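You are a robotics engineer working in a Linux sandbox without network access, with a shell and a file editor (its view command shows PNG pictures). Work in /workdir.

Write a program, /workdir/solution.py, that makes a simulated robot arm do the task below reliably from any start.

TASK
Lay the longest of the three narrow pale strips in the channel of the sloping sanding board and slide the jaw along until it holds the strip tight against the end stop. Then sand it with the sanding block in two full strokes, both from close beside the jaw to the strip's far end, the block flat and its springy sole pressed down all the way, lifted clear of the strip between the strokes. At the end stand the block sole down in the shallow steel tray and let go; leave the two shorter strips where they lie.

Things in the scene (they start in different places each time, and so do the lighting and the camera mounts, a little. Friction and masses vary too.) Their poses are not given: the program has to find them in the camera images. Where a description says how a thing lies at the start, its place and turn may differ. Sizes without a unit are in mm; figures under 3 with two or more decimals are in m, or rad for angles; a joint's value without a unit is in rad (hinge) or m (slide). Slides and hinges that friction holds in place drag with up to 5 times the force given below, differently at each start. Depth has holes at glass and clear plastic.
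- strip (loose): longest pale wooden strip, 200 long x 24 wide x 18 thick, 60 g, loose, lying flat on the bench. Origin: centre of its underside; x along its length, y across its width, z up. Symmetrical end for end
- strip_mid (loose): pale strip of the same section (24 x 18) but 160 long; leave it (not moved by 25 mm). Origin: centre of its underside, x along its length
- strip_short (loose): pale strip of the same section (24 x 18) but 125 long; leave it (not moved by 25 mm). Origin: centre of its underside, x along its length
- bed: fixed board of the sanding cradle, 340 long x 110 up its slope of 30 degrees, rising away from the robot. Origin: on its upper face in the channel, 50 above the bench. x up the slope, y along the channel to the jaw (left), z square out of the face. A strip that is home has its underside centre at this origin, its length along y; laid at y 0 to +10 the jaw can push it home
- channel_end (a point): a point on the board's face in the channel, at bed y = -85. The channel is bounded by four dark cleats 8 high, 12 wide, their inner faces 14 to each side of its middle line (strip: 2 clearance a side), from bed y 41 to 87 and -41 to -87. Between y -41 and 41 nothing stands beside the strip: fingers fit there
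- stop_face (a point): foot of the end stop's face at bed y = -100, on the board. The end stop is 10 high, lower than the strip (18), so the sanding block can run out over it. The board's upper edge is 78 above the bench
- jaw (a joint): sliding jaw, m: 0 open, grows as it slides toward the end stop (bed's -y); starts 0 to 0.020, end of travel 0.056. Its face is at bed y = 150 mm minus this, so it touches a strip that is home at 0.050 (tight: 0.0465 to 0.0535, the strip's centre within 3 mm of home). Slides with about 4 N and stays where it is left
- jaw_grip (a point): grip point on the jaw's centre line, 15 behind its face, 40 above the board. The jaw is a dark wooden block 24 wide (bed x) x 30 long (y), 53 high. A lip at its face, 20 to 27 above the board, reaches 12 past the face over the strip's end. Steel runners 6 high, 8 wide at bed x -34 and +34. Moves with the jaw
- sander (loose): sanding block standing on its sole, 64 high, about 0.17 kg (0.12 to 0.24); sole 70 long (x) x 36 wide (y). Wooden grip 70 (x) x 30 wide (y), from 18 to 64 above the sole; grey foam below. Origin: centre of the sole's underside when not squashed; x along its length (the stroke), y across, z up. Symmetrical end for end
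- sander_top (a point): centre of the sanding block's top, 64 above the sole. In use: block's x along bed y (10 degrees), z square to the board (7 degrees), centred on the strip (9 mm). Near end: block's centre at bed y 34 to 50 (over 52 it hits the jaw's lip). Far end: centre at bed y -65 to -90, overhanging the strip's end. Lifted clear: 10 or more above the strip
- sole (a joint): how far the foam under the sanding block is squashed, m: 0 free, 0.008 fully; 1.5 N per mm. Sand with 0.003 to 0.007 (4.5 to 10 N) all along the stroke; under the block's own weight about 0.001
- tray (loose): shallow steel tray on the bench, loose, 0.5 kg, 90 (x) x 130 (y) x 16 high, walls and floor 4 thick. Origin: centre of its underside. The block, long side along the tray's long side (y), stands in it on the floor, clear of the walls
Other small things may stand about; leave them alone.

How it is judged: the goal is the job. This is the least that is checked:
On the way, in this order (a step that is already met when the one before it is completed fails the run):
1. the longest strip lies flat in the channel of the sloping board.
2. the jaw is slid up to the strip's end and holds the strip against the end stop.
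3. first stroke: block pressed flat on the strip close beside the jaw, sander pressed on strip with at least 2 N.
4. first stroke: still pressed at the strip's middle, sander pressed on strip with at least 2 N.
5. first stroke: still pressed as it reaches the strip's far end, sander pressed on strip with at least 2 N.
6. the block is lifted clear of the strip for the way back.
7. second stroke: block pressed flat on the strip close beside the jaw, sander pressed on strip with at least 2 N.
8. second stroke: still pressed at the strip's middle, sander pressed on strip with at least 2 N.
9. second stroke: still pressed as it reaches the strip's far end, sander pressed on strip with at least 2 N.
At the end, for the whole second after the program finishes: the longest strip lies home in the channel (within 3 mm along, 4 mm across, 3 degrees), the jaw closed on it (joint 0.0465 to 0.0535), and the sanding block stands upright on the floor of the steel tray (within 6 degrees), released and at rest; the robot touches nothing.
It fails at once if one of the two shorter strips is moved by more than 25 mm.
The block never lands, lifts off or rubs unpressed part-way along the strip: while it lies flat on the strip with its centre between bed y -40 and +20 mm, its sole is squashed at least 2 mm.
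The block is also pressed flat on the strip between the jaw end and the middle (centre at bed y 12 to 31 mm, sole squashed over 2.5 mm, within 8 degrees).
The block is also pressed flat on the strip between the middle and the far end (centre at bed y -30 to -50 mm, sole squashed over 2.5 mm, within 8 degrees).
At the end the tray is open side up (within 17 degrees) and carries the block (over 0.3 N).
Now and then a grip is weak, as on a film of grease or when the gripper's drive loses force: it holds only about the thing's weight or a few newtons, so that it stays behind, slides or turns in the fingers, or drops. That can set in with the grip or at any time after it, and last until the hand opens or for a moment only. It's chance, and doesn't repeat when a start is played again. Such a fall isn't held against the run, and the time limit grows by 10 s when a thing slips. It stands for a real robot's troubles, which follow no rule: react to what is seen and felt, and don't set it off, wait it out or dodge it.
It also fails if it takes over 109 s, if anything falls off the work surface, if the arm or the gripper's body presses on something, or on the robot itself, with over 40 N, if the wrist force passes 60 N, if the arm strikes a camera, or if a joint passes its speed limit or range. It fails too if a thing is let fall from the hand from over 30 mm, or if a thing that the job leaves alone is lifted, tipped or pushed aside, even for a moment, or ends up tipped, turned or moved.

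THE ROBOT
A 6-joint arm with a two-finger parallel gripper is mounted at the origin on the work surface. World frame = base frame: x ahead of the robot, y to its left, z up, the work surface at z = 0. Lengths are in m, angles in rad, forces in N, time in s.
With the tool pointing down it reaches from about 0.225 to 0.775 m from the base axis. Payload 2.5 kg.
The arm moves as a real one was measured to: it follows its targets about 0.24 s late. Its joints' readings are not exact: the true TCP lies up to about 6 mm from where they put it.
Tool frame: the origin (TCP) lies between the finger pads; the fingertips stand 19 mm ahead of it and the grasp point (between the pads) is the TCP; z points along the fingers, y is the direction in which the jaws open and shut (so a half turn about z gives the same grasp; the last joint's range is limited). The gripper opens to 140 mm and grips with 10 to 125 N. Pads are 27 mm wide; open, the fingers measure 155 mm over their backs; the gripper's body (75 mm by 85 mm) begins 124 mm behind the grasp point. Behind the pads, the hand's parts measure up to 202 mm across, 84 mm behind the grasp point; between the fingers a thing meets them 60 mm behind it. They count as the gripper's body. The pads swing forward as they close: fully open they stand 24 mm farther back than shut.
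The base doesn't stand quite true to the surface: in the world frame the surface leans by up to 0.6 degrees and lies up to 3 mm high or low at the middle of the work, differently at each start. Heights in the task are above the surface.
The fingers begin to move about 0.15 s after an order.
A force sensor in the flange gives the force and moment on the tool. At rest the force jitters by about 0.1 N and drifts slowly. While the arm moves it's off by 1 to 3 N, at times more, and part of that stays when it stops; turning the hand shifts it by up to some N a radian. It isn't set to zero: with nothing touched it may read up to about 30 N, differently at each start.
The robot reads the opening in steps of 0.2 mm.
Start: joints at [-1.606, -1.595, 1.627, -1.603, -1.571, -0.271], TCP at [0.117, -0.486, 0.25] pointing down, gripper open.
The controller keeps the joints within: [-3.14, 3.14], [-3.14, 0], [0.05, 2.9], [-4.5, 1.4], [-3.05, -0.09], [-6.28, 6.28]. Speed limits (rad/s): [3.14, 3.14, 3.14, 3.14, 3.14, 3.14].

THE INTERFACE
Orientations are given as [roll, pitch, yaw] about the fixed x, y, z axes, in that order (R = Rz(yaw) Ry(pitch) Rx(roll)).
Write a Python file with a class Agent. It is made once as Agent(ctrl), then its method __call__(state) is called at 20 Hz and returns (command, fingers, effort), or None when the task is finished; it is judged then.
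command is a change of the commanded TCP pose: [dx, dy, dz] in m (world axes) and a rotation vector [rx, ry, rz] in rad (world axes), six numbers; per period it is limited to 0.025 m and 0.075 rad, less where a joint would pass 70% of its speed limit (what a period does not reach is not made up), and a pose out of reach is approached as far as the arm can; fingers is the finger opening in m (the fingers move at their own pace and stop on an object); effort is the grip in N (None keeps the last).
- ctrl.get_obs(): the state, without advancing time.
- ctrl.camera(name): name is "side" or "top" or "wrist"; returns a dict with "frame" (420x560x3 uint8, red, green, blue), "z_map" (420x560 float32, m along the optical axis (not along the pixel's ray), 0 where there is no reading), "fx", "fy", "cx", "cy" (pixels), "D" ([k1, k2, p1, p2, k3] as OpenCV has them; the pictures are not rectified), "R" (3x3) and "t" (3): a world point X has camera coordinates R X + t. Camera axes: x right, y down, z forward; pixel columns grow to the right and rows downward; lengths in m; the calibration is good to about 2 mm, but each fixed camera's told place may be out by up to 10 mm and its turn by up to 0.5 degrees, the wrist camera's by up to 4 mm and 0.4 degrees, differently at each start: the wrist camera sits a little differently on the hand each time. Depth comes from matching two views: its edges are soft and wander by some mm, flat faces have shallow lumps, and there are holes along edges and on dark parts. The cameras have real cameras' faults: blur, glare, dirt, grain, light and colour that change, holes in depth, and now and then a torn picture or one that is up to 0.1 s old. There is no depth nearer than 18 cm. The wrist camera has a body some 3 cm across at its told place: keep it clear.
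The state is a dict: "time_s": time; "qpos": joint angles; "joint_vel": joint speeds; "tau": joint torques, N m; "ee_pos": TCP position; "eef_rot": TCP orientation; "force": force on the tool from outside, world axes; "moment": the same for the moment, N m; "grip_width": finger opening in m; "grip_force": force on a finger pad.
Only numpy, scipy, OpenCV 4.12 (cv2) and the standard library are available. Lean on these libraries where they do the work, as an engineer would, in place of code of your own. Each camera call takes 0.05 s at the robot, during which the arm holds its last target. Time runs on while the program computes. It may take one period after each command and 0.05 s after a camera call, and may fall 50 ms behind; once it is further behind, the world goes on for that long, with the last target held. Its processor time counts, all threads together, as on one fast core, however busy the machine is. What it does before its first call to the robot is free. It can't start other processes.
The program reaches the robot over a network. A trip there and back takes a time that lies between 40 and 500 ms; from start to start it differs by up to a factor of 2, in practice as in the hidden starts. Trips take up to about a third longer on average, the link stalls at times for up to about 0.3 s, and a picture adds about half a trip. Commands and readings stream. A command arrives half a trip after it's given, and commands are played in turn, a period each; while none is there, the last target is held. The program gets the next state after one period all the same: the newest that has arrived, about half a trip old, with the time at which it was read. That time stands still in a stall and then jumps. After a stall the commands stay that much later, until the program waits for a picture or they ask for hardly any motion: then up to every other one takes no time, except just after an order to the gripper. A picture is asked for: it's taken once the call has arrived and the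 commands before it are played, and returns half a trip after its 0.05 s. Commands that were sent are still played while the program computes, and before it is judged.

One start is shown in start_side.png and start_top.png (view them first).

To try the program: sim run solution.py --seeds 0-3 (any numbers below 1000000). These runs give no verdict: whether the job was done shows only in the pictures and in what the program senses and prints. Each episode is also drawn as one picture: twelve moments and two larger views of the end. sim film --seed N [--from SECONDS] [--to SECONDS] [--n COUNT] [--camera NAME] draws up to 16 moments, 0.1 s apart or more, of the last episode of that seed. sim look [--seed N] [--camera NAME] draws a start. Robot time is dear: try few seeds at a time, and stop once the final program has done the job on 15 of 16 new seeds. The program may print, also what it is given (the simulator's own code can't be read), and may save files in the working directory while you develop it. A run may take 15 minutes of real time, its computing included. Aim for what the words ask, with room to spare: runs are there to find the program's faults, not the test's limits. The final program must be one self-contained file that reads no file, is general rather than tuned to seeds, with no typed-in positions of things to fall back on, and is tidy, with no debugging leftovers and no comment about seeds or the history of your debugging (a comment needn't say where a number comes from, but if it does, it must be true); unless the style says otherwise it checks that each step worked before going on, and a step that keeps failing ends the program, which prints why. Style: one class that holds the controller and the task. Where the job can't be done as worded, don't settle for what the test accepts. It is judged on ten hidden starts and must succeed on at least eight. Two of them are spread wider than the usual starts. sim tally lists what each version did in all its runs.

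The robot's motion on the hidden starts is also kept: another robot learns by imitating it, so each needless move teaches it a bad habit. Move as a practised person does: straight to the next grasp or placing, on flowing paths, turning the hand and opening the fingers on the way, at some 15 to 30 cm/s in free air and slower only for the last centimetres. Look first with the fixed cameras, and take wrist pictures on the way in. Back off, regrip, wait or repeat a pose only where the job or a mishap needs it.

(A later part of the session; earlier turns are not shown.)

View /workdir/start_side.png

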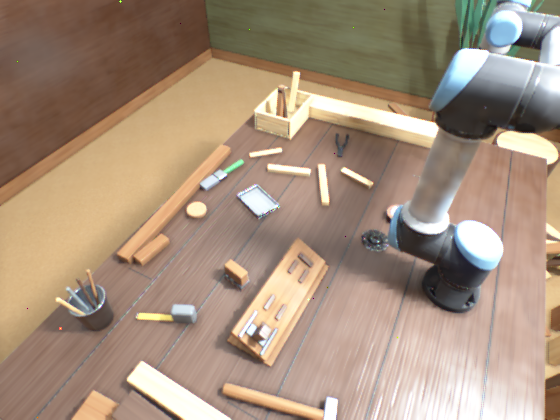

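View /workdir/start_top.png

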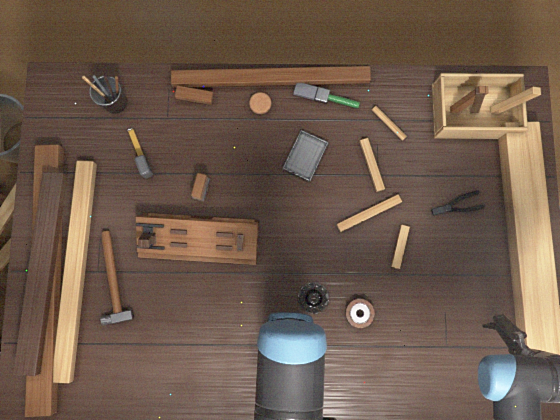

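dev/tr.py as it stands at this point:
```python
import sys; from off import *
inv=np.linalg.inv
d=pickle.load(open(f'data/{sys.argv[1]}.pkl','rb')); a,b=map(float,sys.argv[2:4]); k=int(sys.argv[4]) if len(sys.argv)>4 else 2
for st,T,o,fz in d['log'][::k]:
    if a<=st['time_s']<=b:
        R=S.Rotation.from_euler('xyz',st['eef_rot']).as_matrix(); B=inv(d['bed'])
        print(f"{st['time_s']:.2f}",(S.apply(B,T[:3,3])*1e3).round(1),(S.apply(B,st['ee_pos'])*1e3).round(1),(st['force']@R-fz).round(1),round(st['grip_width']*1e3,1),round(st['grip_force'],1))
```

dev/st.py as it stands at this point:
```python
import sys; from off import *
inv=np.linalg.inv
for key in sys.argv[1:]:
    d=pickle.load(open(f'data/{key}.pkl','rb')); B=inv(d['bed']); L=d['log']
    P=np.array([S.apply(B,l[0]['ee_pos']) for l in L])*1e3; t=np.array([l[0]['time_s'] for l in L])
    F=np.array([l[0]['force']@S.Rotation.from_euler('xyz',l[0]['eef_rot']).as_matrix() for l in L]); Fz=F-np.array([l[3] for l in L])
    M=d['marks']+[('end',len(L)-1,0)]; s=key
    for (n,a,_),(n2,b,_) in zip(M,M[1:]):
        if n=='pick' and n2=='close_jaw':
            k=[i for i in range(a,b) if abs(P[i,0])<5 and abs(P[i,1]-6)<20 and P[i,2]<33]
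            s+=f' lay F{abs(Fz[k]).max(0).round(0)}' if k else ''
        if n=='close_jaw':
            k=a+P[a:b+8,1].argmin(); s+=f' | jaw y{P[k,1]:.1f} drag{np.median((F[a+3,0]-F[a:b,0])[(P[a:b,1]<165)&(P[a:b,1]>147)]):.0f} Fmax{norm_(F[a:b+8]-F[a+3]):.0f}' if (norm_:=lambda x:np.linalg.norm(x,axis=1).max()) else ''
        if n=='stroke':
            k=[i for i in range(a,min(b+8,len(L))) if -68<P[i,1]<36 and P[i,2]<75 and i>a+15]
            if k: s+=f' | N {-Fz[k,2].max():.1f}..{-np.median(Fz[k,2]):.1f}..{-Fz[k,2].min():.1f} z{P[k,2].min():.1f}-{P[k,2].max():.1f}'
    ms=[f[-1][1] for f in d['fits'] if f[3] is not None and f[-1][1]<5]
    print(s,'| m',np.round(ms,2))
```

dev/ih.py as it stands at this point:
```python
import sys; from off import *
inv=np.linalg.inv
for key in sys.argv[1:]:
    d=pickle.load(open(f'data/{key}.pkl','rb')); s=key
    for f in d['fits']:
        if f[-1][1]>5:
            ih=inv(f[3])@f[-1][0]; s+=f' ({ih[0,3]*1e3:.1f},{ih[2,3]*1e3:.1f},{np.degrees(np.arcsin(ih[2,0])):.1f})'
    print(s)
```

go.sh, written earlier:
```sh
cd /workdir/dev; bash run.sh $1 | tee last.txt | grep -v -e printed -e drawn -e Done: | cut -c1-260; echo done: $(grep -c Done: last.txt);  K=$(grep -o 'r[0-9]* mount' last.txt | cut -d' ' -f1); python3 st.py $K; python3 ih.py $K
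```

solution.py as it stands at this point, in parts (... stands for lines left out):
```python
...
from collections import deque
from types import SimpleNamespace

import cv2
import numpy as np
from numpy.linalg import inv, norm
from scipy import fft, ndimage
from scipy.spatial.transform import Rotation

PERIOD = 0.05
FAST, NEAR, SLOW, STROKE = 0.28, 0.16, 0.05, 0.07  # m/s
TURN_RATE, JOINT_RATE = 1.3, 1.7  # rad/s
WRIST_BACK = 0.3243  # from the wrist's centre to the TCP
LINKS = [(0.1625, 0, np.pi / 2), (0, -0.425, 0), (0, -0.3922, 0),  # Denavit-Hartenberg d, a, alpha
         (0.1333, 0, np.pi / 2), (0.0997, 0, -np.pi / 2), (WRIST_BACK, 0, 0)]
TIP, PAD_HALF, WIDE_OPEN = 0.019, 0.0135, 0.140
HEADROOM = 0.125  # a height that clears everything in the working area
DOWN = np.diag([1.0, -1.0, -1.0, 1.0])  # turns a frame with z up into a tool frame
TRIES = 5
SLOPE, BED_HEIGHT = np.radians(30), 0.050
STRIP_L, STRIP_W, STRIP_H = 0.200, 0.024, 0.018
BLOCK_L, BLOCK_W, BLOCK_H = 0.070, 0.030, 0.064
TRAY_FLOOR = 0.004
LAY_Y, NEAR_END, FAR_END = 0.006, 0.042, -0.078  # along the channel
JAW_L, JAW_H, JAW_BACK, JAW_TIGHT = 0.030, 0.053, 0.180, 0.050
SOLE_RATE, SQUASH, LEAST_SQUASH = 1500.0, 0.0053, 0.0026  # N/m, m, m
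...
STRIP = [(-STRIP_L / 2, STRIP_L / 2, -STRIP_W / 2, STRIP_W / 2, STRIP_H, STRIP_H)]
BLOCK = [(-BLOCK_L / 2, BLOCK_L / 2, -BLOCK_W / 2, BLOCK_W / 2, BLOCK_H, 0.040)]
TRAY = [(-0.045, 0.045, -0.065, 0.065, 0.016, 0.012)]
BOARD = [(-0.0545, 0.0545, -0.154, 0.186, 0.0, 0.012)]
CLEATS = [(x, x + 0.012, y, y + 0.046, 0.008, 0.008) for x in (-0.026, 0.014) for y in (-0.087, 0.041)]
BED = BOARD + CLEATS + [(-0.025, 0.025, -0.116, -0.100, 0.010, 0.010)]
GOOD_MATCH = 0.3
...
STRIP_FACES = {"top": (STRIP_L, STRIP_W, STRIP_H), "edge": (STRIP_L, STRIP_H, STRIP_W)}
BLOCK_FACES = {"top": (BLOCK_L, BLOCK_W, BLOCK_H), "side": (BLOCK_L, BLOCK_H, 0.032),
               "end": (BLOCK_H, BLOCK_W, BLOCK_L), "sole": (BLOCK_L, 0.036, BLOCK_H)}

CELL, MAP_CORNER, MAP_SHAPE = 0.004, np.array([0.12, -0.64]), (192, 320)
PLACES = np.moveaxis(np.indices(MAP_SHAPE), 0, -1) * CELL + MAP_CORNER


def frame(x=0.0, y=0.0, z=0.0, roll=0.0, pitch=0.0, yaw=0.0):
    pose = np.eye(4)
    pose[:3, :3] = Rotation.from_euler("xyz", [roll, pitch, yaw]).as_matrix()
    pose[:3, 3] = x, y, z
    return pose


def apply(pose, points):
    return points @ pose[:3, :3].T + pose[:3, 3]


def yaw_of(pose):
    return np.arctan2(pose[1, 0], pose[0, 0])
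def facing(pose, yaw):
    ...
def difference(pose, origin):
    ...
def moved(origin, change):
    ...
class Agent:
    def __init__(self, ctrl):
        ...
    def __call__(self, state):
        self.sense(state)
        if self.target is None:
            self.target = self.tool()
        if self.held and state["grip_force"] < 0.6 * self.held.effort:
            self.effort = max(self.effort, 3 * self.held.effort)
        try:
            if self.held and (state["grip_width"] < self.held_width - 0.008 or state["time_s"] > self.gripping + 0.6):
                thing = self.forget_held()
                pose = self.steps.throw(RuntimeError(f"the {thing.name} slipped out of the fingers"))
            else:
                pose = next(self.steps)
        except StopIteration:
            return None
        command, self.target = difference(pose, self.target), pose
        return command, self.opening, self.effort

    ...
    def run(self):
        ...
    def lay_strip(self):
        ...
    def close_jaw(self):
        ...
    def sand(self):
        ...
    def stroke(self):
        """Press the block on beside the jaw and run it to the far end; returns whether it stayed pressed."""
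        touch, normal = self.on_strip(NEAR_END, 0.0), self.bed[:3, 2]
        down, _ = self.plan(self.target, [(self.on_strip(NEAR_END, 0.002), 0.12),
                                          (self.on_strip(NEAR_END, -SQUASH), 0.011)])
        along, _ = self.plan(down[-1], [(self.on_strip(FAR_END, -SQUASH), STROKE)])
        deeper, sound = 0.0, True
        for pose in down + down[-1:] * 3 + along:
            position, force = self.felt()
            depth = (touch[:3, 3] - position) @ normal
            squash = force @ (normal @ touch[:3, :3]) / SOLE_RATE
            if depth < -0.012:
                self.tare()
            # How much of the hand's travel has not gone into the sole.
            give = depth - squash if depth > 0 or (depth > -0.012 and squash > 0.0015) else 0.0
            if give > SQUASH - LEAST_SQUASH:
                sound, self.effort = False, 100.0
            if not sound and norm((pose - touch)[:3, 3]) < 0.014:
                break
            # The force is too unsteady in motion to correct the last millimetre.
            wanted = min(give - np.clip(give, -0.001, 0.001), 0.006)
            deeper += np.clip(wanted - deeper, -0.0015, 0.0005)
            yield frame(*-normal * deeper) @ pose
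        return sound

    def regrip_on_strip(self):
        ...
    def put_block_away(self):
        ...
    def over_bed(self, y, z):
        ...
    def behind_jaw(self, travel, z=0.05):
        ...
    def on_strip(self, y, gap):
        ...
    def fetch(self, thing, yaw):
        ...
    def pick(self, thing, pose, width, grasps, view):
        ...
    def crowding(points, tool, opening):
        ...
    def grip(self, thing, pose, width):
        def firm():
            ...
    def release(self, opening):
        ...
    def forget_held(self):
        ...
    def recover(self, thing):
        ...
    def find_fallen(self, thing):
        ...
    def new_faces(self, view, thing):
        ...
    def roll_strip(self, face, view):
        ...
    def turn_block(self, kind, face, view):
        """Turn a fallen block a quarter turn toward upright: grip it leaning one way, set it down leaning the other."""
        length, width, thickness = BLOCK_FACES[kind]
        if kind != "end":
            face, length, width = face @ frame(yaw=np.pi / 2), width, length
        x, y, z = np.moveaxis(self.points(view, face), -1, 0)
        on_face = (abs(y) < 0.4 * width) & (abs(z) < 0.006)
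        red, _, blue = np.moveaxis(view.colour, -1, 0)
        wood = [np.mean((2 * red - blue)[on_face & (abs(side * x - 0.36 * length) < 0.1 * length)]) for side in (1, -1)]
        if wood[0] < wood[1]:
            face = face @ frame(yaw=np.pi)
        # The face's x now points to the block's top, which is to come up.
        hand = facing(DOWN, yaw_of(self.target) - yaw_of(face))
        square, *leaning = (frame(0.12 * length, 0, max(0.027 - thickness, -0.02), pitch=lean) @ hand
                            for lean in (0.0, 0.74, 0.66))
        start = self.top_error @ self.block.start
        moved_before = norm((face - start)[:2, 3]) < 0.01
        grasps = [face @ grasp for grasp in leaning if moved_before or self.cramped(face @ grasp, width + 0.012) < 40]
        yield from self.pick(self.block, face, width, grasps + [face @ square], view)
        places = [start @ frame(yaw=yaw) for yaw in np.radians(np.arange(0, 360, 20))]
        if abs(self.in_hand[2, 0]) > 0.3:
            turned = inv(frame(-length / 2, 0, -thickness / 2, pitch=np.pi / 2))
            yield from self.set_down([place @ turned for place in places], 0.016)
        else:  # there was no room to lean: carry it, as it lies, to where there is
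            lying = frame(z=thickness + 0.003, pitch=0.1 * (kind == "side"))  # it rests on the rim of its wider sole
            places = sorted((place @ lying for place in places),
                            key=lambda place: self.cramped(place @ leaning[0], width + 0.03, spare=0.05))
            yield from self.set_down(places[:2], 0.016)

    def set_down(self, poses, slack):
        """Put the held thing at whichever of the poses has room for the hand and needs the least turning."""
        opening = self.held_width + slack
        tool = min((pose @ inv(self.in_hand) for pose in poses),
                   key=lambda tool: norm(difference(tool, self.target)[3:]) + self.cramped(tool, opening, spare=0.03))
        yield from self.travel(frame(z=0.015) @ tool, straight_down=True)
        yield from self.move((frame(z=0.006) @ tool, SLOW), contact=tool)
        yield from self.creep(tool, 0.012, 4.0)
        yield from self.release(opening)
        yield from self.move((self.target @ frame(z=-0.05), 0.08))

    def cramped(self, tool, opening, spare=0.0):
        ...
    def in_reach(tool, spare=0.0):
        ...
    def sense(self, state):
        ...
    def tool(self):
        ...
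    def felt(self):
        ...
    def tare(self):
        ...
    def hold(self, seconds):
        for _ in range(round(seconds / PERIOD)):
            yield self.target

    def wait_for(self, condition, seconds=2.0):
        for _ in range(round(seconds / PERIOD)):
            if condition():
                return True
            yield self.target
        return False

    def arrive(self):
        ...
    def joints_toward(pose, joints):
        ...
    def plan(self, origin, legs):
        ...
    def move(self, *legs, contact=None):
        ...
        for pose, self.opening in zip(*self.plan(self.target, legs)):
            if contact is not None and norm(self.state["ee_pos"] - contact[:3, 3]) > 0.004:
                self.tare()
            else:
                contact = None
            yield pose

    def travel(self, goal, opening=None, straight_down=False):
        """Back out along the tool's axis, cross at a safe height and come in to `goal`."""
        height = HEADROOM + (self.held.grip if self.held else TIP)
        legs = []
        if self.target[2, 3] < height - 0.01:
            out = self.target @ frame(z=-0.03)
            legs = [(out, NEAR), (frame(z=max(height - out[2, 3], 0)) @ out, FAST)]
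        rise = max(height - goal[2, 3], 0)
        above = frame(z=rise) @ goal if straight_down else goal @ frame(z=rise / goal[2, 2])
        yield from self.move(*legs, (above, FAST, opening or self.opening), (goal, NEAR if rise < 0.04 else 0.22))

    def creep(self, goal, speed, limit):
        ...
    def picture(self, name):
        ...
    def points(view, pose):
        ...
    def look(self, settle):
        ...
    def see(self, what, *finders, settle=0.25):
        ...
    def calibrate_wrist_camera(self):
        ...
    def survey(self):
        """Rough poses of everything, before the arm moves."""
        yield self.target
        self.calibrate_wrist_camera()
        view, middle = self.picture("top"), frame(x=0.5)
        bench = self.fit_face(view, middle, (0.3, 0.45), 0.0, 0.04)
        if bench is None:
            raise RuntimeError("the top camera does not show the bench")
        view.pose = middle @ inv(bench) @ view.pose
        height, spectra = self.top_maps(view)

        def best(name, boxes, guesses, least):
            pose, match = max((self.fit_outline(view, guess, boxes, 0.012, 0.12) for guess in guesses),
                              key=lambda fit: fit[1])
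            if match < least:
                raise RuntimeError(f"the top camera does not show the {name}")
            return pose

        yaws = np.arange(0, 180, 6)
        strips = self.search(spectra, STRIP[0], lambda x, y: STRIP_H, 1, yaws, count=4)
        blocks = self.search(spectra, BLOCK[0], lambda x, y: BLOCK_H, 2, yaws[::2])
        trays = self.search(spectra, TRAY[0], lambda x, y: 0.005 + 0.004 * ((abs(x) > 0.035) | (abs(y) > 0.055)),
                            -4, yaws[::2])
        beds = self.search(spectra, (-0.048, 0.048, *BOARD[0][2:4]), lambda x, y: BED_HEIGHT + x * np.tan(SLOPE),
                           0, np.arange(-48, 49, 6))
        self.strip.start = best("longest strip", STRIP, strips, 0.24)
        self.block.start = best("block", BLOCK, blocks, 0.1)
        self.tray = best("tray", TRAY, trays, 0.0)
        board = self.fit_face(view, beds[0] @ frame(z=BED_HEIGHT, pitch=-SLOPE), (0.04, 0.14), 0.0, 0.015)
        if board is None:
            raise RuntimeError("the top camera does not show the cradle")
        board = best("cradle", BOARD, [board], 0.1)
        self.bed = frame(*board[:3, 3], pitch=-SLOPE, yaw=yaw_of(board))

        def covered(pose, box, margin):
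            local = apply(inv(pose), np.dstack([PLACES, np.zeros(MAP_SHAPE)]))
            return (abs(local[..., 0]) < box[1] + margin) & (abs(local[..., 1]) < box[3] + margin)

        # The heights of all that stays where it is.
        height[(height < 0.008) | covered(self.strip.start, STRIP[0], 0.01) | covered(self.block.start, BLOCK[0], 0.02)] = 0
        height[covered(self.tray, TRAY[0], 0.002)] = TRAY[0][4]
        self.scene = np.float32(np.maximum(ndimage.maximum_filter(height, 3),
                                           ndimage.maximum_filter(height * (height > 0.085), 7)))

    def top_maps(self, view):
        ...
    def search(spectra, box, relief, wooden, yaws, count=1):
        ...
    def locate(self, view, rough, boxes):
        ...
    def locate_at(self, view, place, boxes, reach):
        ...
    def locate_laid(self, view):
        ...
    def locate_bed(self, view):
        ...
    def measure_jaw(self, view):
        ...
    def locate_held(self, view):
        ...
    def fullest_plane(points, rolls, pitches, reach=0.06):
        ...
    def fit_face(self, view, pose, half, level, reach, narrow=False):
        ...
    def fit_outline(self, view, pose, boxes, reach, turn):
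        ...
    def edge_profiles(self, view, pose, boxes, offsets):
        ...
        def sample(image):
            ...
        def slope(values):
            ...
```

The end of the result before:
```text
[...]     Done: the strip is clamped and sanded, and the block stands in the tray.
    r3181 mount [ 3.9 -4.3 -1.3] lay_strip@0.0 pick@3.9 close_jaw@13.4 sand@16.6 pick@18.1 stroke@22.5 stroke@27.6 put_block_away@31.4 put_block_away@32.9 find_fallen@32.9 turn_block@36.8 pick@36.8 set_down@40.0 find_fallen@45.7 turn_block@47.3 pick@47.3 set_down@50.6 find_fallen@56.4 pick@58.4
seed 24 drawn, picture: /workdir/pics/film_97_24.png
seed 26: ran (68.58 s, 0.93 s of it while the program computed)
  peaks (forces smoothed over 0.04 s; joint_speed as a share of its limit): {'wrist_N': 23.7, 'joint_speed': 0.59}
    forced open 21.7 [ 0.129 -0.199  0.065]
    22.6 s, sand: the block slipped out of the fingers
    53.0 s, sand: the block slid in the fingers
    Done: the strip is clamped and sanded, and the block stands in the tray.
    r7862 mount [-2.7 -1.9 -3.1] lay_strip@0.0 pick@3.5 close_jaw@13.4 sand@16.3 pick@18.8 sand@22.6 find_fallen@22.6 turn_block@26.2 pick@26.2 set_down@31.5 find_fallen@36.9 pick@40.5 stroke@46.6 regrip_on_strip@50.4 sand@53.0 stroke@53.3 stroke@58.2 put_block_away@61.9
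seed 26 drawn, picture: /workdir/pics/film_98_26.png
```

```bash
cd /workdir/dev; python3 tr.py r7862 47.3 51.2; python3 st.py r7862 | cut -c1-200; python3 ih.py r7862 r3181 r2291 r80272 r96256
```

```text
47.40 [ 0.  41.1 68.9] [-0.2 41.9 97.8] [-0.6  0.2 -0.3] 29.1 29.9
47.50 [ 0.  41.  66.3] [-0.3 41.8 95.2] [ 0.4  0.2 -0.1] 29.1 29.9
47.60 [ 0.  41.  65.2] [-0.2 41.8 92.8] [0.3 0.1 0.1] 29.1 29.9
47.70 [ 0.  41.  64.1] [-0.1 41.7 87.9] [ 0.  -0.1  0.7] 29.1 29.9
47.80 [-0. 41. 63.] [-0.2 41.5 81.3] [0.9 0.7 0. ] 29.1 29.9
47.90 [-0. 41. 62.] [-0.2 41.3 75.1] [-0.2  0.5  0.2] 29.1 29.9
48.00 [ 0.  41.  61.4] [-0.3 41.1 70.6] [-0.2  0.3 -0.1] 29.1 29.9
48.10 [ 0. 41. 61.] [-0.3 41.  67.7] [-0.1 -0.6  0. ] 29.1 29.9
48.20 [-0. 41. 61.] [-0.3 41.  65.7] [-0.3 -0.1 -1.4] 29.1 30.0
48.31 [-0. 41. 61.] [-0.3 41.  64.2] [-0.3  0.8 -3.7] 29.1 30.2
48.39 [-0.  39.5 61. ] [-0.2 41.  63.2] [ 0.4  0.8 -6. ] 29.1 30.4
48.50 [ 0. 36. 61.] [-0.2 41.1 62.3] [-0.4  0.6 -5.8] 29.1 31.1
48.59 [ 0.  30.5 61. ] [-0.2 41.1 61.7] [ 0.3  0.4 -5.1] 29.1 31.6
48.70 [ 0.  23.5 60.7] [-0.2 41.  61.3] [-0.2  0.5 -5. ] 29.1 32.0
48.81 [ 0.  16.5 60.5] [-0.1 40.2 61.2] [-2.3 -0.3 -5.8] 29.1 32.2
48.90 [ 0.   9.5 60.6] [-0.  38.1 61.1] [-2.3  0.  -5.4] 29.1 32.2
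49.01 [ 0.   2.5 60.5] [-0.  33.9 61.1] [-3.8 -0.5 -5. ] 29.1 32.3
49.11 [-0.  -4.5 60.2] [ 0.  28.4 60.9] [-2.6 -0.7 -5.6] 29.1 32.4
49.20 [  0.  -11.5  60. ] [ 0.1 22.7 60.8] [-3.6  0.4 -5. ] 29.1 32.4
49.30 [  0.  -18.5  59.6] [ 0.1 16.  60.7] [-2.7  0.3 -4.1] 29.1 32.6
49.41 [  0.  -25.5  59.4] [ 0.1  8.6 60.6] [-2.1 -0.8 -4.9] 29.1 32.6
49.50 [  0.  -32.5  59.5] [ 0.1  2.2 60.4] [-2.3  0.  -5.3] 29.1 32.8
49.60 [ -0.  -39.5  59.4] [ 0.1 -4.7 60.2] [-2.8  0.6 -4.8] 29.1 33.0
49.70 [  0.  -46.5  59.2] [  0.1 -11.7  59.9] [-2.5  0.3 -5.3] 29.1 33.2
49.80 [ -0.  -53.5  59. ] [  0.1 -18.7  59.7] [-2.1 -0.5 -4.3] 29.1 33.4
49.91 [ -0.  -60.5  58.7] [  0.1 -26.3  59.6] [-2.2 -0.4 -4.8] 29.1 33.4
50.01 [ -0.  -67.5  58.7] [  0.1 -33.3  59.5] [-2.8 -0.6 -5.8] 28.6 54.4
50.10 [ -0.  -73.3  58.6] [  0.1 -39.7  59.4] [-2.3 -0.2 -5.6] 28.6 54.4
50.19 [  0.  -77.1  58.8] [  0.1 -46.1  59.2] [-3.2 -0.3 -6.1] 28.6 54.4
50.30 [ -0.  -78.8  58.5] [  0.1 -53.7  59. ] [-2.4  0.3 -4.6] 28.6 54.4
50.41 [  0.  -79.   58.4] [  0.1 -61.2  58.8] [-1.8 -0.4 -5.8] 28.6 54.5
50.50 [  0.  -79.   58.4] [  0.2 -66.9  58.8] [-2.1  0.5 -6.4] 28.6 54.5
50.60 [  0.  -79.   58.4] [  0.2 -71.9  58.8] [-2.9 -0.3 -7.4] 28.6 54.5
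50.69 [  0.  -79.   58.4] [  0.1 -75.1  58.7] [-3.5 -0.5 -5.5] 28.7 50.8
50.79 [  0.  -79.   58.4] [  0.1 -77.   58.6] [-3.4  0.1 -6. ] 28.7 50.4
50.91 [  0.  -79.   58.4] [  0.1 -78.1  58.6] [-2.7 -0.5 -6. ] 28.7 50.4
51.01 [  0.  -78.9  59.5] [ -0.2 -78.7  58.4] [-1.6  0.9 -2.2] 42.0 0.6
51.01 [  0.  -78.6  61.6] [ -0.2 -78.7  58.4] [-1.6  0.9 -2.2] 42.0 0.6
51.01 [  0.  -78.3  63.8] [ -0.2 -78.7  58.4] [-1.6  0.9 -2.2] 42.0 0.6
r7862 lay F[1. 1. 1.] | jaw y142.6 drag6 Fmax24 | N 4.1..5.0..6.4 z58.8-61.1 | N 6.2..7.1..8.1 z61.7-61.8 | N 6.4..7.7..8.9 z61.6-61.7 | m [ 0.77  0.99  0.72  0.6   0.59  0.32  0.02  0.91  0.02  0.05 
r7862 (-0.6,23.0,-0.6) (-0.8,48.3,-0.3) (-2.4,48.8,-0.1) (-2.4,48.8,-0.2) (-2.3,48.9,-0.2)
r3181 (-0.9,22.8,-0.3) (-2.7,49.3,-0.5) (-3.0,49.3,-0.5) (-0.7,48.0,0.8)
r2291 (-1.1,23.5,-0.5) (-3.5,50.2,-0.6) (-0.6,75.7,0.5) (-2.2,48.8,-0.4) (-1.9,48.9,-0.5)
r80272 (-1.2,23.0,-0.7) (-1.2,23.2,-0.7) (-2.7,49.9,-0.1) (-3.0,48.6,-0.6) (-2.9,48.7,-0.6)
r96256 (0.1,23.7,0.0) (-2.6,49.7,-0.3) (-2.7,49.7,-0.3) (-0.7,48.9,-0.1)
```

```bash
cd /workdir; python3 - <<'E'
s=open('solution.py').read()
def rep(a,b):
    global s
    assert a in s,a
    s=s.replace(a,b)
rep("down[-1:] * 3","down[-1:] * 4")
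rep('''            if not sound and norm((pose - touch)[:3, 3]) < 0.014:
''','''            if not sound and norm((pose - touch)[:3, 3]) < 0.016:  # never stop part-way along the strip
''')
rep("def travel(self, goal, opening=None, straight_down=False):","def travel(self, goal, opening=None):")
rep(", straight_down=True)",")")
rep('''        above = frame(z=rise) @ goal if straight_down else goal @ frame(z=rise / goal[2, 2])
        yield from self.move(*legs, (above, FAST, opening or self.opening), (goal, NEAR if rise < 0.04 else 0.22))
''','''        yield from self.move(*legs, (frame(z=rise) @ goal, FAST, opening or self.opening), (goal, NEAR))
''')
rep("and come in to `goal`","and come down on `goal`")
rep('''        height[(height < 0.008) | covered(self.strip.start, STRIP[0], 0.01) | covered(self.block.start, BLOCK[0], 0.02)] = 0
''','''        height[height < 0.008] = 0
        height[covered(self.strip.start, STRIP[0], 0.01) | covered(self.block.start, BLOCK[0], 0.02)] = 0
''')
rep("from scipy.spatial.transform import Rotation","from scipy.spatial.transform import Rotation")
rep("def apply(pose","def apply(pose")
rep('''def frame(x=0.0, y=0.0, z=0.0, roll=0.0, pitch=0.0, yaw=0.0):
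''','''def frame(x=0.0, y=0.0, z=0.0, roll=0.0, pitch=0.0, yaw=0.0):
''')
rep('''        yield self.target
        self.calibrate_wrist_camera()''','''        yield from self.hold(PERIOD)
        self.calibrate_wrist_camera()''')
rep('''        """Turn a fallen block a quarter turn toward upright: grip it leaning one way, set it down leaning the other."""''','''        """Give a fallen block a quarter turn toward upright: grip leaning one way, set down leaning the other."""''')
rep('''        if wood[0] < wood[1]:
''','''        if wood[0] < wood[1]:  # the grey foam marks the sole's end
''')
rep("moved_before","carried")
rep('''            self.effort = max(self.effort, 3 * self.held.effort)
''','''            self.effort = max(self.effort, 3 * self.held.effort)  # the grip is fading: squeeze harder
''')
open('solution.py','w').write(s)
E
awk 'length>120{print FILENAME": "FNR": "length}' solution.py; wc -l solution.py; sed -n 1,345p solution.py
```

```bash
cd /workdir/dev; bash go.sh 27-30
```

```text
solution.py: 378: 127
862 solution.py
"""Clamp the longest strip in the sanding cradle, sand it twice and put the block away.

Poses are 4x4 matrices in the world frame; lengths are in m. The job is a chain of generators
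that yield one commanded tool pose per control period. A step that finds something wrong raises
RuntimeError and is started again from wherever things are then.
"""
from collections import deque
from types import SimpleNamespace

import cv2
import numpy as np
from numpy.linalg import inv, norm
from scipy import fft, ndimage
from scipy.spatial.transform import Rotation

PERIOD = 0.05
FAST, NEAR, SLOW, STROKE = 0.28, 0.16, 0.05, 0.07  # m/s
TURN_RATE, JOINT_RATE = 1.3, 1.7  # rad/s
WRIST_BACK = 0.3243  # from the wrist's centre to the TCP
LINKS = [(0.1625, 0, np.pi / 2), (0, -0.425, 0), (0, -0.3922, 0),  # Denavit-Hartenberg d, a, alpha
         (0.1333, 0, np.pi / 2), (0.0997, 0, -np.pi / 2), (WRIST_BACK, 0, 0)]
TIP, PAD_HALF, WIDE_OPEN = 0.019, 0.0135, 0.140
HEADROOM = 0.125  # a height that clears everything in the working area
DOWN = np.diag([1.0, -1.0, -1.0, 1.0])  # turns a frame with z up into a tool frame
TRIES = 5

SLOPE, BED_HEIGHT = np.radians(30), 0.050
STRIP_L, STRIP_W, STRIP_H = 0.200, 0.024, 0.018
BLOCK_L, BLOCK_W, BLOCK_H = 0.070, 0.030, 0.064
TRAY_FLOOR = 0.004
LAY_Y, NEAR_END, FAR_END = 0.006, 0.042, -0.078  # along the channel
JAW_L, JAW_H, JAW_BACK, JAW_TIGHT = 0.030, 0.053, 0.180, 0.050
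SOLE_RATE, SQUASH, LEAST_SQUASH = 1500.0, 0.0053, 0.0026  # N/m, m, m

# Outlines are lists of boxes: x from, x to, y from, y to, top, height of the step round it.
STRIP = [(-STRIP_L / 2, STRIP_L / 2, -STRIP_W / 2, STRIP_W / 2, STRIP_H, STRIP_H)]
BLOCK = [(-BLOCK_L / 2, BLOCK_L / 2, -BLOCK_W / 2, BLOCK_W / 2, BLOCK_H, 0.040)]
TRAY = [(-0.045, 0.045, -0.065, 0.065, 0.016, 0.012)]
BOARD = [(-0.0545, 0.0545, -0.154, 0.186, 0.0, 0.012)]
CLEATS = [(x, x + 0.012, y, y + 0.046, 0.008, 0.008) for x in (-0.026, 0.014) for y in (-0.087, 0.041)]
BED = BOARD + CLEATS + [(-0.025, 0.025, -0.116, -0.100, 0.010, 0.010)]
GOOD_MATCH = 0.3

# The faces a fallen thing may show: length, width and the thing's thickness under the face.
STRIP_FACES = {"top": (STRIP_L, STRIP_W, STRIP_H), "edge": (STRIP_L, STRIP_H, STRIP_W)}
BLOCK_FACES = {"top": (BLOCK_L, BLOCK_W, BLOCK_H), "side": (BLOCK_L, BLOCK_H, 0.032),
               "end": (BLOCK_H, BLOCK_W, BLOCK_L), "sole": (BLOCK_L, 0.036, BLOCK_H)}

CELL, MAP_CORNER, MAP_SHAPE = 0.004, np.array([0.12, -0.64]), (192, 320)
PLACES = np.moveaxis(np.indices(MAP_SHAPE), 0, -1) * CELL + MAP_CORNER


def frame(x=0.0, y=0.0, z=0.0, roll=0.0, pitch=0.0, yaw=0.0):
    pose = np.eye(4)
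    pose[:3, :3] = Rotation.from_euler("xyz", [roll, pitch, yaw]).as_matrix()
    pose[:3, 3] = x, y, z
    return pose


def apply(pose, points):
    return points @ pose[:3, :3].T + pose[:3, 3]


def yaw_of(pose):
    return np.arctan2(pose[1, 0], pose[0, 0])


def facing(pose, yaw):
    """The pose or its half turn about its own z, whichever points nearer to `yaw`."""
    return pose if np.cos(yaw_of(pose) - yaw) >= 0 else pose @ frame(yaw=np.pi)


def difference(pose, origin):
    """The shift and rotation vector, in world axes, that take `origin` to `pose`."""
    return np.r_[(pose - origin)[:3, 3], cv2.Rodrigues(pose[:3, :3] @ origin[:3, :3].T)[0].ravel()]


def moved(origin, change):
    """The inverse of `difference`."""
    pose = origin.copy()
    pose[:3, 3] += change[:3]
    pose[:3, :3] = cv2.Rodrigues(change[3:])[0] @ origin[:3, :3]
    return pose


class Agent:
    def __init__(self, ctrl):
        cv2.setNumThreads(1)
        self.ctrl = ctrl
        self.state = self.target = None
        self.opening, self.effort = WIDE_OPEN, 20.0
        self.readings = deque(maxlen=4)  # TCP position and force in tool axes
        self.force_zero = np.zeros(3)
        self.mount = None  # told pose of the wrist camera in the tool frame
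        self.mount_error = np.zeros(3)
        self.top_error = np.eye(4)  # takes poses seen from the top to where the wrist camera sees them
        self.scene = self.bed = self.tray = self.jaw_travel = None
        # start: where the top camera saw it. lost: where it left the hand. grip: TCP above its underside.
        # The efforts are light, so that a thing that meets something early slides in the fingers.
        self.strip = SimpleNamespace(name="strip", boxes=STRIP, faces=STRIP_FACES, width=STRIP_W,
                                     grip=TIP + 0.004, effort=10.0, start=None, lost=None)
        self.block = SimpleNamespace(name="block", boxes=BLOCK, faces=BLOCK_FACES, width=BLOCK_W,
                                     grip=0.048, effort=25.0, start=None, lost=None)
        self.held = self.held_width = self.in_hand = None
        self.gripping = 0.0  # when the pads last pressed on something
        self.strokes = 0
        self.steps = self.run()

    def __call__(self, state):
        self.sense(state)
        if self.target is None:
            self.target = self.tool()
        if self.held and state["grip_force"] < 0.6 * self.held.effort:
            self.effort = max(self.effort, 3 * self.held.effort)  # the grip is fading: squeeze harder
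        try:
            if self.held and (state["grip_width"] < self.held_width - 0.008 or state["time_s"] > self.gripping + 0.6):
                thing = self.forget_held()
                pose = self.steps.throw(RuntimeError(f"the {thing.name} slipped out of the fingers"))
            else:
                pose = next(self.steps)
        except StopIteration:
            return None
        command, self.target = difference(pose, self.target), pose
        return command, self.opening, self.effort

    # ---------------------------------------------------------------- the job

    def run(self):
        for step in (self.survey, self.lay_strip, self.close_jaw, self.sand, self.put_block_away):
            for _ in range(TRIES):
                try:
                    yield from step()
                    break
                except RuntimeError as trouble:
                    print(f"{self.state['time_s']:.1f} s, {step.__name__}: {trouble}")
            else:
                print(f"Giving up: {step.__name__} failed {TRIES} times.")
                return
        print("Done: the strip is clamped and sanded, and the block stands in the tray.")

    def lay_strip(self):
        if not self.held:
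            yield from self.fetch(self.strip, np.radians(-60))
        yield from self.travel(self.over_bed(LAY_Y, 0.072))
        self.in_hand, self.bed = yield from self.see(
            "the strip over the channel", self.locate_held, self.locate_bed, settle=0.4)
        # A strip that has turned between the pads is turned back by the board.
        pitch = np.arcsin((DOWN @ self.in_hand)[2, 0])
        level = frame(pitch=np.clip(pitch, -0.05, 0.05) - pitch) @ self.in_hand
        laid = self.bed @ frame(y=LAY_Y, z=0.002, yaw=-np.pi / 2) @ inv(level)
        yield from self.move((laid @ frame(z=-0.025), NEAR), (laid @ frame(z=-0.008), SLOW), contact=laid)
        yield from self.creep(laid, 0.012, 6.0)
        if (inv(laid) @ self.tool())[2, 3] < -0.0035:
            raise RuntimeError("the strip catches on the cleats")
        yield from self.release(STRIP_W + 0.018)
        yield from self.move((self.over_bed(LAY_Y, 0.07), NEAR), (self.over_bed(0.10, 0.09), FAST, 0.002),
                             (self.behind_jaw(-0.01, 0.088), FAST))
        _, self.jaw_travel = yield from self.see("the strip lying in the channel", self.locate_laid, self.measure_jaw)

    def close_jaw(self):
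        """Push the jaw from behind with the shut fingers until the force rises above its drag."""
        if self.jaw_travel is None:
            yield from self.move((self.behind_jaw(-0.01, 0.088), NEAR))
            self.jaw_travel, = yield from self.see("the jaw", self.measure_jaw)
            if abs(self.jaw_travel - JAW_TIGHT) < 0.002:
                return
        travel, self.jaw_travel = self.jaw_travel, None
        yield from self.move((self.behind_jaw(travel - 0.012), NEAR), (self.behind_jaw(JAW_TIGHT - 0.006), SLOW),
                             (self.behind_jaw(JAW_TIGHT + 0.0035), 0.025), contact=self.behind_jaw(JAW_TIGHT))
        yield from self.hold(0.4)
        stopped = yield from self.creep(self.behind_jaw(JAW_TIGHT + 0.009), 0.003, 5.0)
        beyond = (inv(self.behind_jaw(JAW_TIGHT)) @ self.tool())[0, 3]
        yield from self.move((self.behind_jaw(JAW_TIGHT - 0.012), NEAR))
        if not stopped or not -0.002 < beyond < 0.005:
            raise RuntimeError("the jaw was not felt to close on the strip")

    def sand(self):
        if not self.held:
            yield from self.fetch(self.block, yaw_of(self.over_bed(0, 0)))
            yield from self.travel(self.on_strip(NEAR_END, 0.035))
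        while self.strokes < 2:
            self.in_hand, = yield from self.see("the block in the hand", self.locate_held)
            slid = frame(z=self.block.grip) @ DOWN @ self.in_hand
            if norm(slid[:3, 3]) > 0.011 or abs(slid[2, 0]) > 0.2:
                yield from self.move((self.on_strip(NEAR_END, 0.01), SLOW), (self.on_strip(NEAR_END, -0.001), 0.025))
                sound = False
            else:
                sound = yield from self.stroke()
            self.strokes += sound
            if not sound:
                yield from self.regrip_on_strip()
            if self.strokes < 2:
                yield from self.move((self.target @ frame(z=-0.032), NEAR), (self.on_strip(NEAR_END, 0.025), FAST))
            if not sound:
                raise RuntimeError("the block slid in the fingers")

    def stroke(self):
        """Press the block on beside the jaw and run it to the far end; returns whether it stayed pressed."""
        touch, normal = self.on_strip(NEAR_END, 0.0), self.bed[:3, 2]
        down, _ = self.plan(self.target, [(self.on_strip(NEAR_END, 0.002), 0.12),
                                          (self.on_strip(NEAR_END, -SQUASH), 0.011)])
        along, _ = self.plan(down[-1], [(self.on_strip(FAR_END, -SQUASH), STROKE)])
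        deeper, sound = 0.0, True
        for pose in down + down[-1:] * 4 + along:
            position, force = self.felt()
            depth = (touch[:3, 3] - position) @ normal
            squash = force @ (normal @ touch[:3, :3]) / SOLE_RATE
            if depth < -0.012:
                self.tare()
            # How much of the hand's travel has not gone into the sole.
            give = depth - squash if depth > 0 or (depth > -0.012 and squash > 0.0015) else 0.0
            if give > SQUASH - LEAST_SQUASH:
                sound, self.effort = False, 100.0
            if not sound and norm((pose - touch)[:3, 3]) < 0.016:  # never stop part-way along the strip
                break
            # The force is too unsteady in motion to correct the last millimetre.
            wanted = min(give - np.clip(give, -0.001, 0.001), 0.006)
            deeper += np.clip(wanted - deeper, -0.0015, 0.0005)
            yield frame(*-normal * deeper) @ pose
        return sound

    def regrip_on_strip(self):
        """Grip the block afresh, with the fingers opened too little to let it topple."""
        y = (inv(self.bed) @ self.target @ self.in_hand)[1, 3]
        yield from self.hold(0.2)
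        yield from self.release(BLOCK_W + 0.012)
        block = self.bed @ frame(y=y, z=STRIP_H, yaw=-np.pi / 2)
        yield from self.move((block @ frame(z=self.block.grip) @ DOWN, SLOW))
        yield from self.grip(self.block, block, BLOCK_W)

    def put_block_away(self):
        if not self.held:
            yield from self.fetch(self.block, yaw_of(self.target))
        across = frame(yaw=np.pi / 2)
        rough = facing(self.top_error @ self.tray @ across, yaw_of(self.target)) @ inv(across)
        yield from self.travel(rough @ across @ frame(z=0.06) @ inv(self.in_hand))
        self.in_hand, tray = yield from self.see(
            "the block over the tray", self.locate_held, lambda view: self.locate(view, rough, TRAY))
        spot = tray @ across @ frame(z=TRAY_FLOOR)
        stood = spot @ frame(z=-0.0012) @ inv(self.in_hand)
        yield from self.move((frame(z=0.012) @ stood, NEAR), (stood, 0.03))
        yield from self.hold(0.15)
        yield from self.release(BLOCK_W + 0.024)
        yield from self.move((stood @ frame(z=-0.08), NEAR))
        yield from self.see("the block standing in the tray", lambda view: self.locate_at(view, spot, BLOCK, 0.018))

    def over_bed(self, y, z):
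        """Tool square to the board above the channel, its camera toward the end stop."""
        return self.bed @ frame(0, y, z, yaw=-np.pi / 2) @ DOWN

    def behind_jaw(self, travel, z=0.05):
        """Tool pose that has the fingers' side at the back of the jaw when it has slid this far."""
        return self.over_bed(JAW_BACK + PAD_HALF - travel, z)

    def on_strip(self, y, gap):
        """Tool pose that has the block's sole `gap` above the strip."""
        return self.bed @ frame(0, y, STRIP_H + gap, yaw=-np.pi / 2) @ inv(self.in_hand)

    # ---------------------------------------------------------------- picking up

    def fetch(self, thing, yaw):
        """Pick the thing up by its long sides, with the tool's x as near to `yaw` as may be."""
        if thing.lost is None:
            rough = facing(self.top_error @ thing.start, yaw)
            yield from self.travel(rough @ frame(z=HEADROOM + TIP) @ DOWN, thing.width + 0.024)
            thing.lost = rough[:2, 3]
            pose, view = yield from self.see(
                f"the {thing.name}", lambda view: self.locate(view, rough, thing.boxes), lambda view: view)
            self.top_error = frame(*(pose - thing.start)[:3, 3])
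            if thing is self.strip:
                self.bed = self.top_error @ self.bed
        else:
            pose, view = yield from self.recover(thing)
            pose = facing(pose, yaw)
        grasps = [pose @ frame(x, 0, thing.grip + up) @ DOWN for up in (0, 0.006) for x in (0, 0.014, -0.014)]
        yield from self.pick(thing, pose, thing.width, grasps, view)

    def pick(self, thing, pose, width, grasps, view):
        """Take the thing at `pose` by the first of the grasps that has room in the picture."""
        ahead = np.nan_to_num(self.points(view, view.tool)[..., 2])
        # Leave out the fingers and the stray points along edges.
        solid = (ahead > TIP + 0.015) & (ndimage.morphological_gradient(ahead, 3) < 0.008)
        points = self.points(view, np.eye(4))[solid][::4]
        options = [(grasp, width + slack) for grasp in grasps if self.in_reach(grasp) for slack in (0.024, 0.012)]
        if not options:
            raise RuntimeError(f"the {thing.name} is out of reach")
        grasp, opening = min(options, key=lambda option: self.crowding(points, *option) // 15)
        if self.crowding(points, grasp, opening) > 100:
            raise RuntimeError(f"there is no room to grip the {thing.name}")
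        back = min(0.05 + 2 * norm((inv(grasp) @ self.target)[:2, 3]), 0.12, norm((grasp - self.target)[:3, 3]))
        yield from self.move((grasp @ frame(z=-back), FAST, opening), (grasp @ frame(z=-0.01), NEAR), (grasp, SLOW))
        yield from self.grip(thing, pose, width)

    @staticmethod
    def crowding(points, tool, opening):
        """How many of the points the hand would touch at this pose."""
        x, y, z = apply(inv(tool), points).T
        inside = (abs(x) < np.interp(z, [-0.17, -0.12, -0.04], [0.09, 0.045, 0.016])) & (z < TIP + 0.001)
        inside &= abs(y) < opening / 2 + np.interp(z, [-0.084, -0.04, -0.03], [0.055, 0.02, 0.009])
        return np.count_nonzero(inside & ((abs(y) > opening / 2 - 0.002) | (z < -0.055)))

    def grip(self, thing, pose, width):
        def firm():
            return self.state["grip_force"] > 0.7 * thing.effort and abs(self.state["grip_width"] - width) < 0.005

        yield from self.hold(0.2)
        for _ in range(2):
            self.opening, self.effort = 0.0, thing.effort
            gripped = yield from self.wait_for(firm, 1.6)
            self.held, self.held_width, self.in_hand = thing, width, inv(self.target) @ pose
            if gripped:
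                return
            yield from self.release(max(width, self.state["grip_width"]) + 0.012)
        raise RuntimeError(f"no firm grip on the {thing.name}")

    def release(self, opening):
        width = self.state["grip_width"]
        self.forget_held()
        self.opening = opening
        if not (yield from self.wait_for(lambda: self.state["grip_width"] > width + 0.003)):
            raise RuntimeError("the fingers do not open")

    def forget_held(self):
        thing, self.held = self.held, None
        thing.lost = self.state["ee_pos"][:2]
        return thing

    # ---------------------------------------------------------------- after a fall

    def recover(self, thing):
        """Find a lost thing and turn it the right way up; returns its pose and the picture that shows it."""
        for _ in range(4):
            kind, face, view = yield from self.find_fallen(thing)
            if kind == "top":
                if face[2, 2] > 0.995:  # the tilt of so narrow a face is uncertain by a few degrees
                    face = frame(*face[:3, 3], yaw=yaw_of(face))
                return face @ frame(z=-thing.faces[kind][2]), view
            if thing is self.strip:
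                yield from self.roll_strip(face, view)
            else:
                yield from self.turn_block(kind, face, view)
        raise RuntimeError(f"the {thing.name} will not lie the right way up")

    def find_fallen(self, thing):
        """Look down from high up until the thing's upper face is in full view; returns its kind and pose."""
```

```text
seed 27: ran (38.62 s, 0.33 s of it while the program computed)
  peaks (forces smoothed over 0.04 s; joint_speed as a share of its limit): {'wrist_N': 21.38, 'joint_speed': 0.43}
    r94790 mount [ 1.1  1.6 -1.4] lay_strip@0.0 pick@3.7 close_jaw@13.2 sand@16.4 pick@18.1 stroke@22.4 stroke@27.6 put_block_away@31.4
seed 28: ran (39.28 s, 0.35 s of it while the program computed)
  peaks (forces smoothed over 0.04 s; joint_speed as a share of its limit): {'wrist_N': 26.11, 'joint_speed': 0.38}
    r18583 mount [ 2.8 -2.6 -1.1] lay_strip@0.0 pick@3.3 close_jaw@13.8 sand@17.0 pick@18.8 stroke@23.0 stroke@28.1 put_block_away@32.0
seed 29: ran (37.08 s, 0.35 s of it while the program computed)
  peaks (forces smoothed over 0.04 s; joint_speed as a share of its limit): {'wrist_N': 22.15, 'joint_speed': 0.44}
    r96043 mount [-1.2 -0.7 -4.9] lay_strip@0.0 pick@3.4 close_jaw@12.5 sand@15.5 pick@17.2 stroke@21.3 stroke@26.4 put_block_away@30.1
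seed 30: ran (39.85 s, 0.32 s of it while the program computed)
  peaks (forces smoothed over 0.04 s; joint_speed as a share of its limit): {'wrist_N': 29.83, 'joint_speed': 0.48}
    r76763 mount [-1.  -1.1 -1.5] lay_strip@0.0 pick@3.2 close_jaw@13.1 sand@16.2 pick@18.9 stroke@23.9 stroke@29.0 put_block_away@32.8
4 run
done: 4
r94790 lay F[1. 1. 1.] | jaw y142.5 drag13 Fmax21 | N 5.9..7.0..8.4 z62.2-62.3 | N 6.0..6.9..7.6 z62.2-62.3 | m [0.68 0.94 0.73 0.58 0.72 0.95 0.62]
r18583 lay F[1. 1. 1.] | jaw y142.7 drag6 Fmax27 | N 6.2..7.1..8.3 z62.7-62.8 | N 5.7..6.7..8.3 z62.7-62.8 | m [0.76 0.97 0.64 0.57 0.75 0.93 0.62]
r96043 lay F[1. 1. 1.] | jaw y142.5 drag13 Fmax23 | N 5.8..7.0..8.2 z62.6-62.8 | N 6.3..7.4..8.7 z62.6-62.8 | m [0.56 0.95 0.69 0.58 0.7  0.94 0.5 ]
r76763 lay F[1. 1. 2.] | jaw y143.1 drag7 Fmax31 | N 6.1..7.7..8.6 z62.6-62.7 | N 5.9..6.9..8.1 z62.6-62.7 | m [0.77 0.98 0.75 0.59 0.7  0.96 0.58]
r94790 (-0.8,23.3,-0.6) (-2.3,49.3,0.7) (-2.2,49.3,0.7) (-2.2,49.4,0.6)
r18583 (-1.1,23.0,-1.0) (-3.6,49.8,-0.5) (-3.4,49.9,-0.6) (-3.2,49.9,-0.6)
r96043 (-0.9,23.4,-1.0) (-3.0,50.0,-0.8) (-3.1,50.0,-0.8) (-3.1,50.1,-0.8)
r76763 (-0.8,23.2,-1.3) (-3.5,49.8,-1.1) (-3.4,49.8,-1.1) (-3.6,49.9,-1.1)
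```

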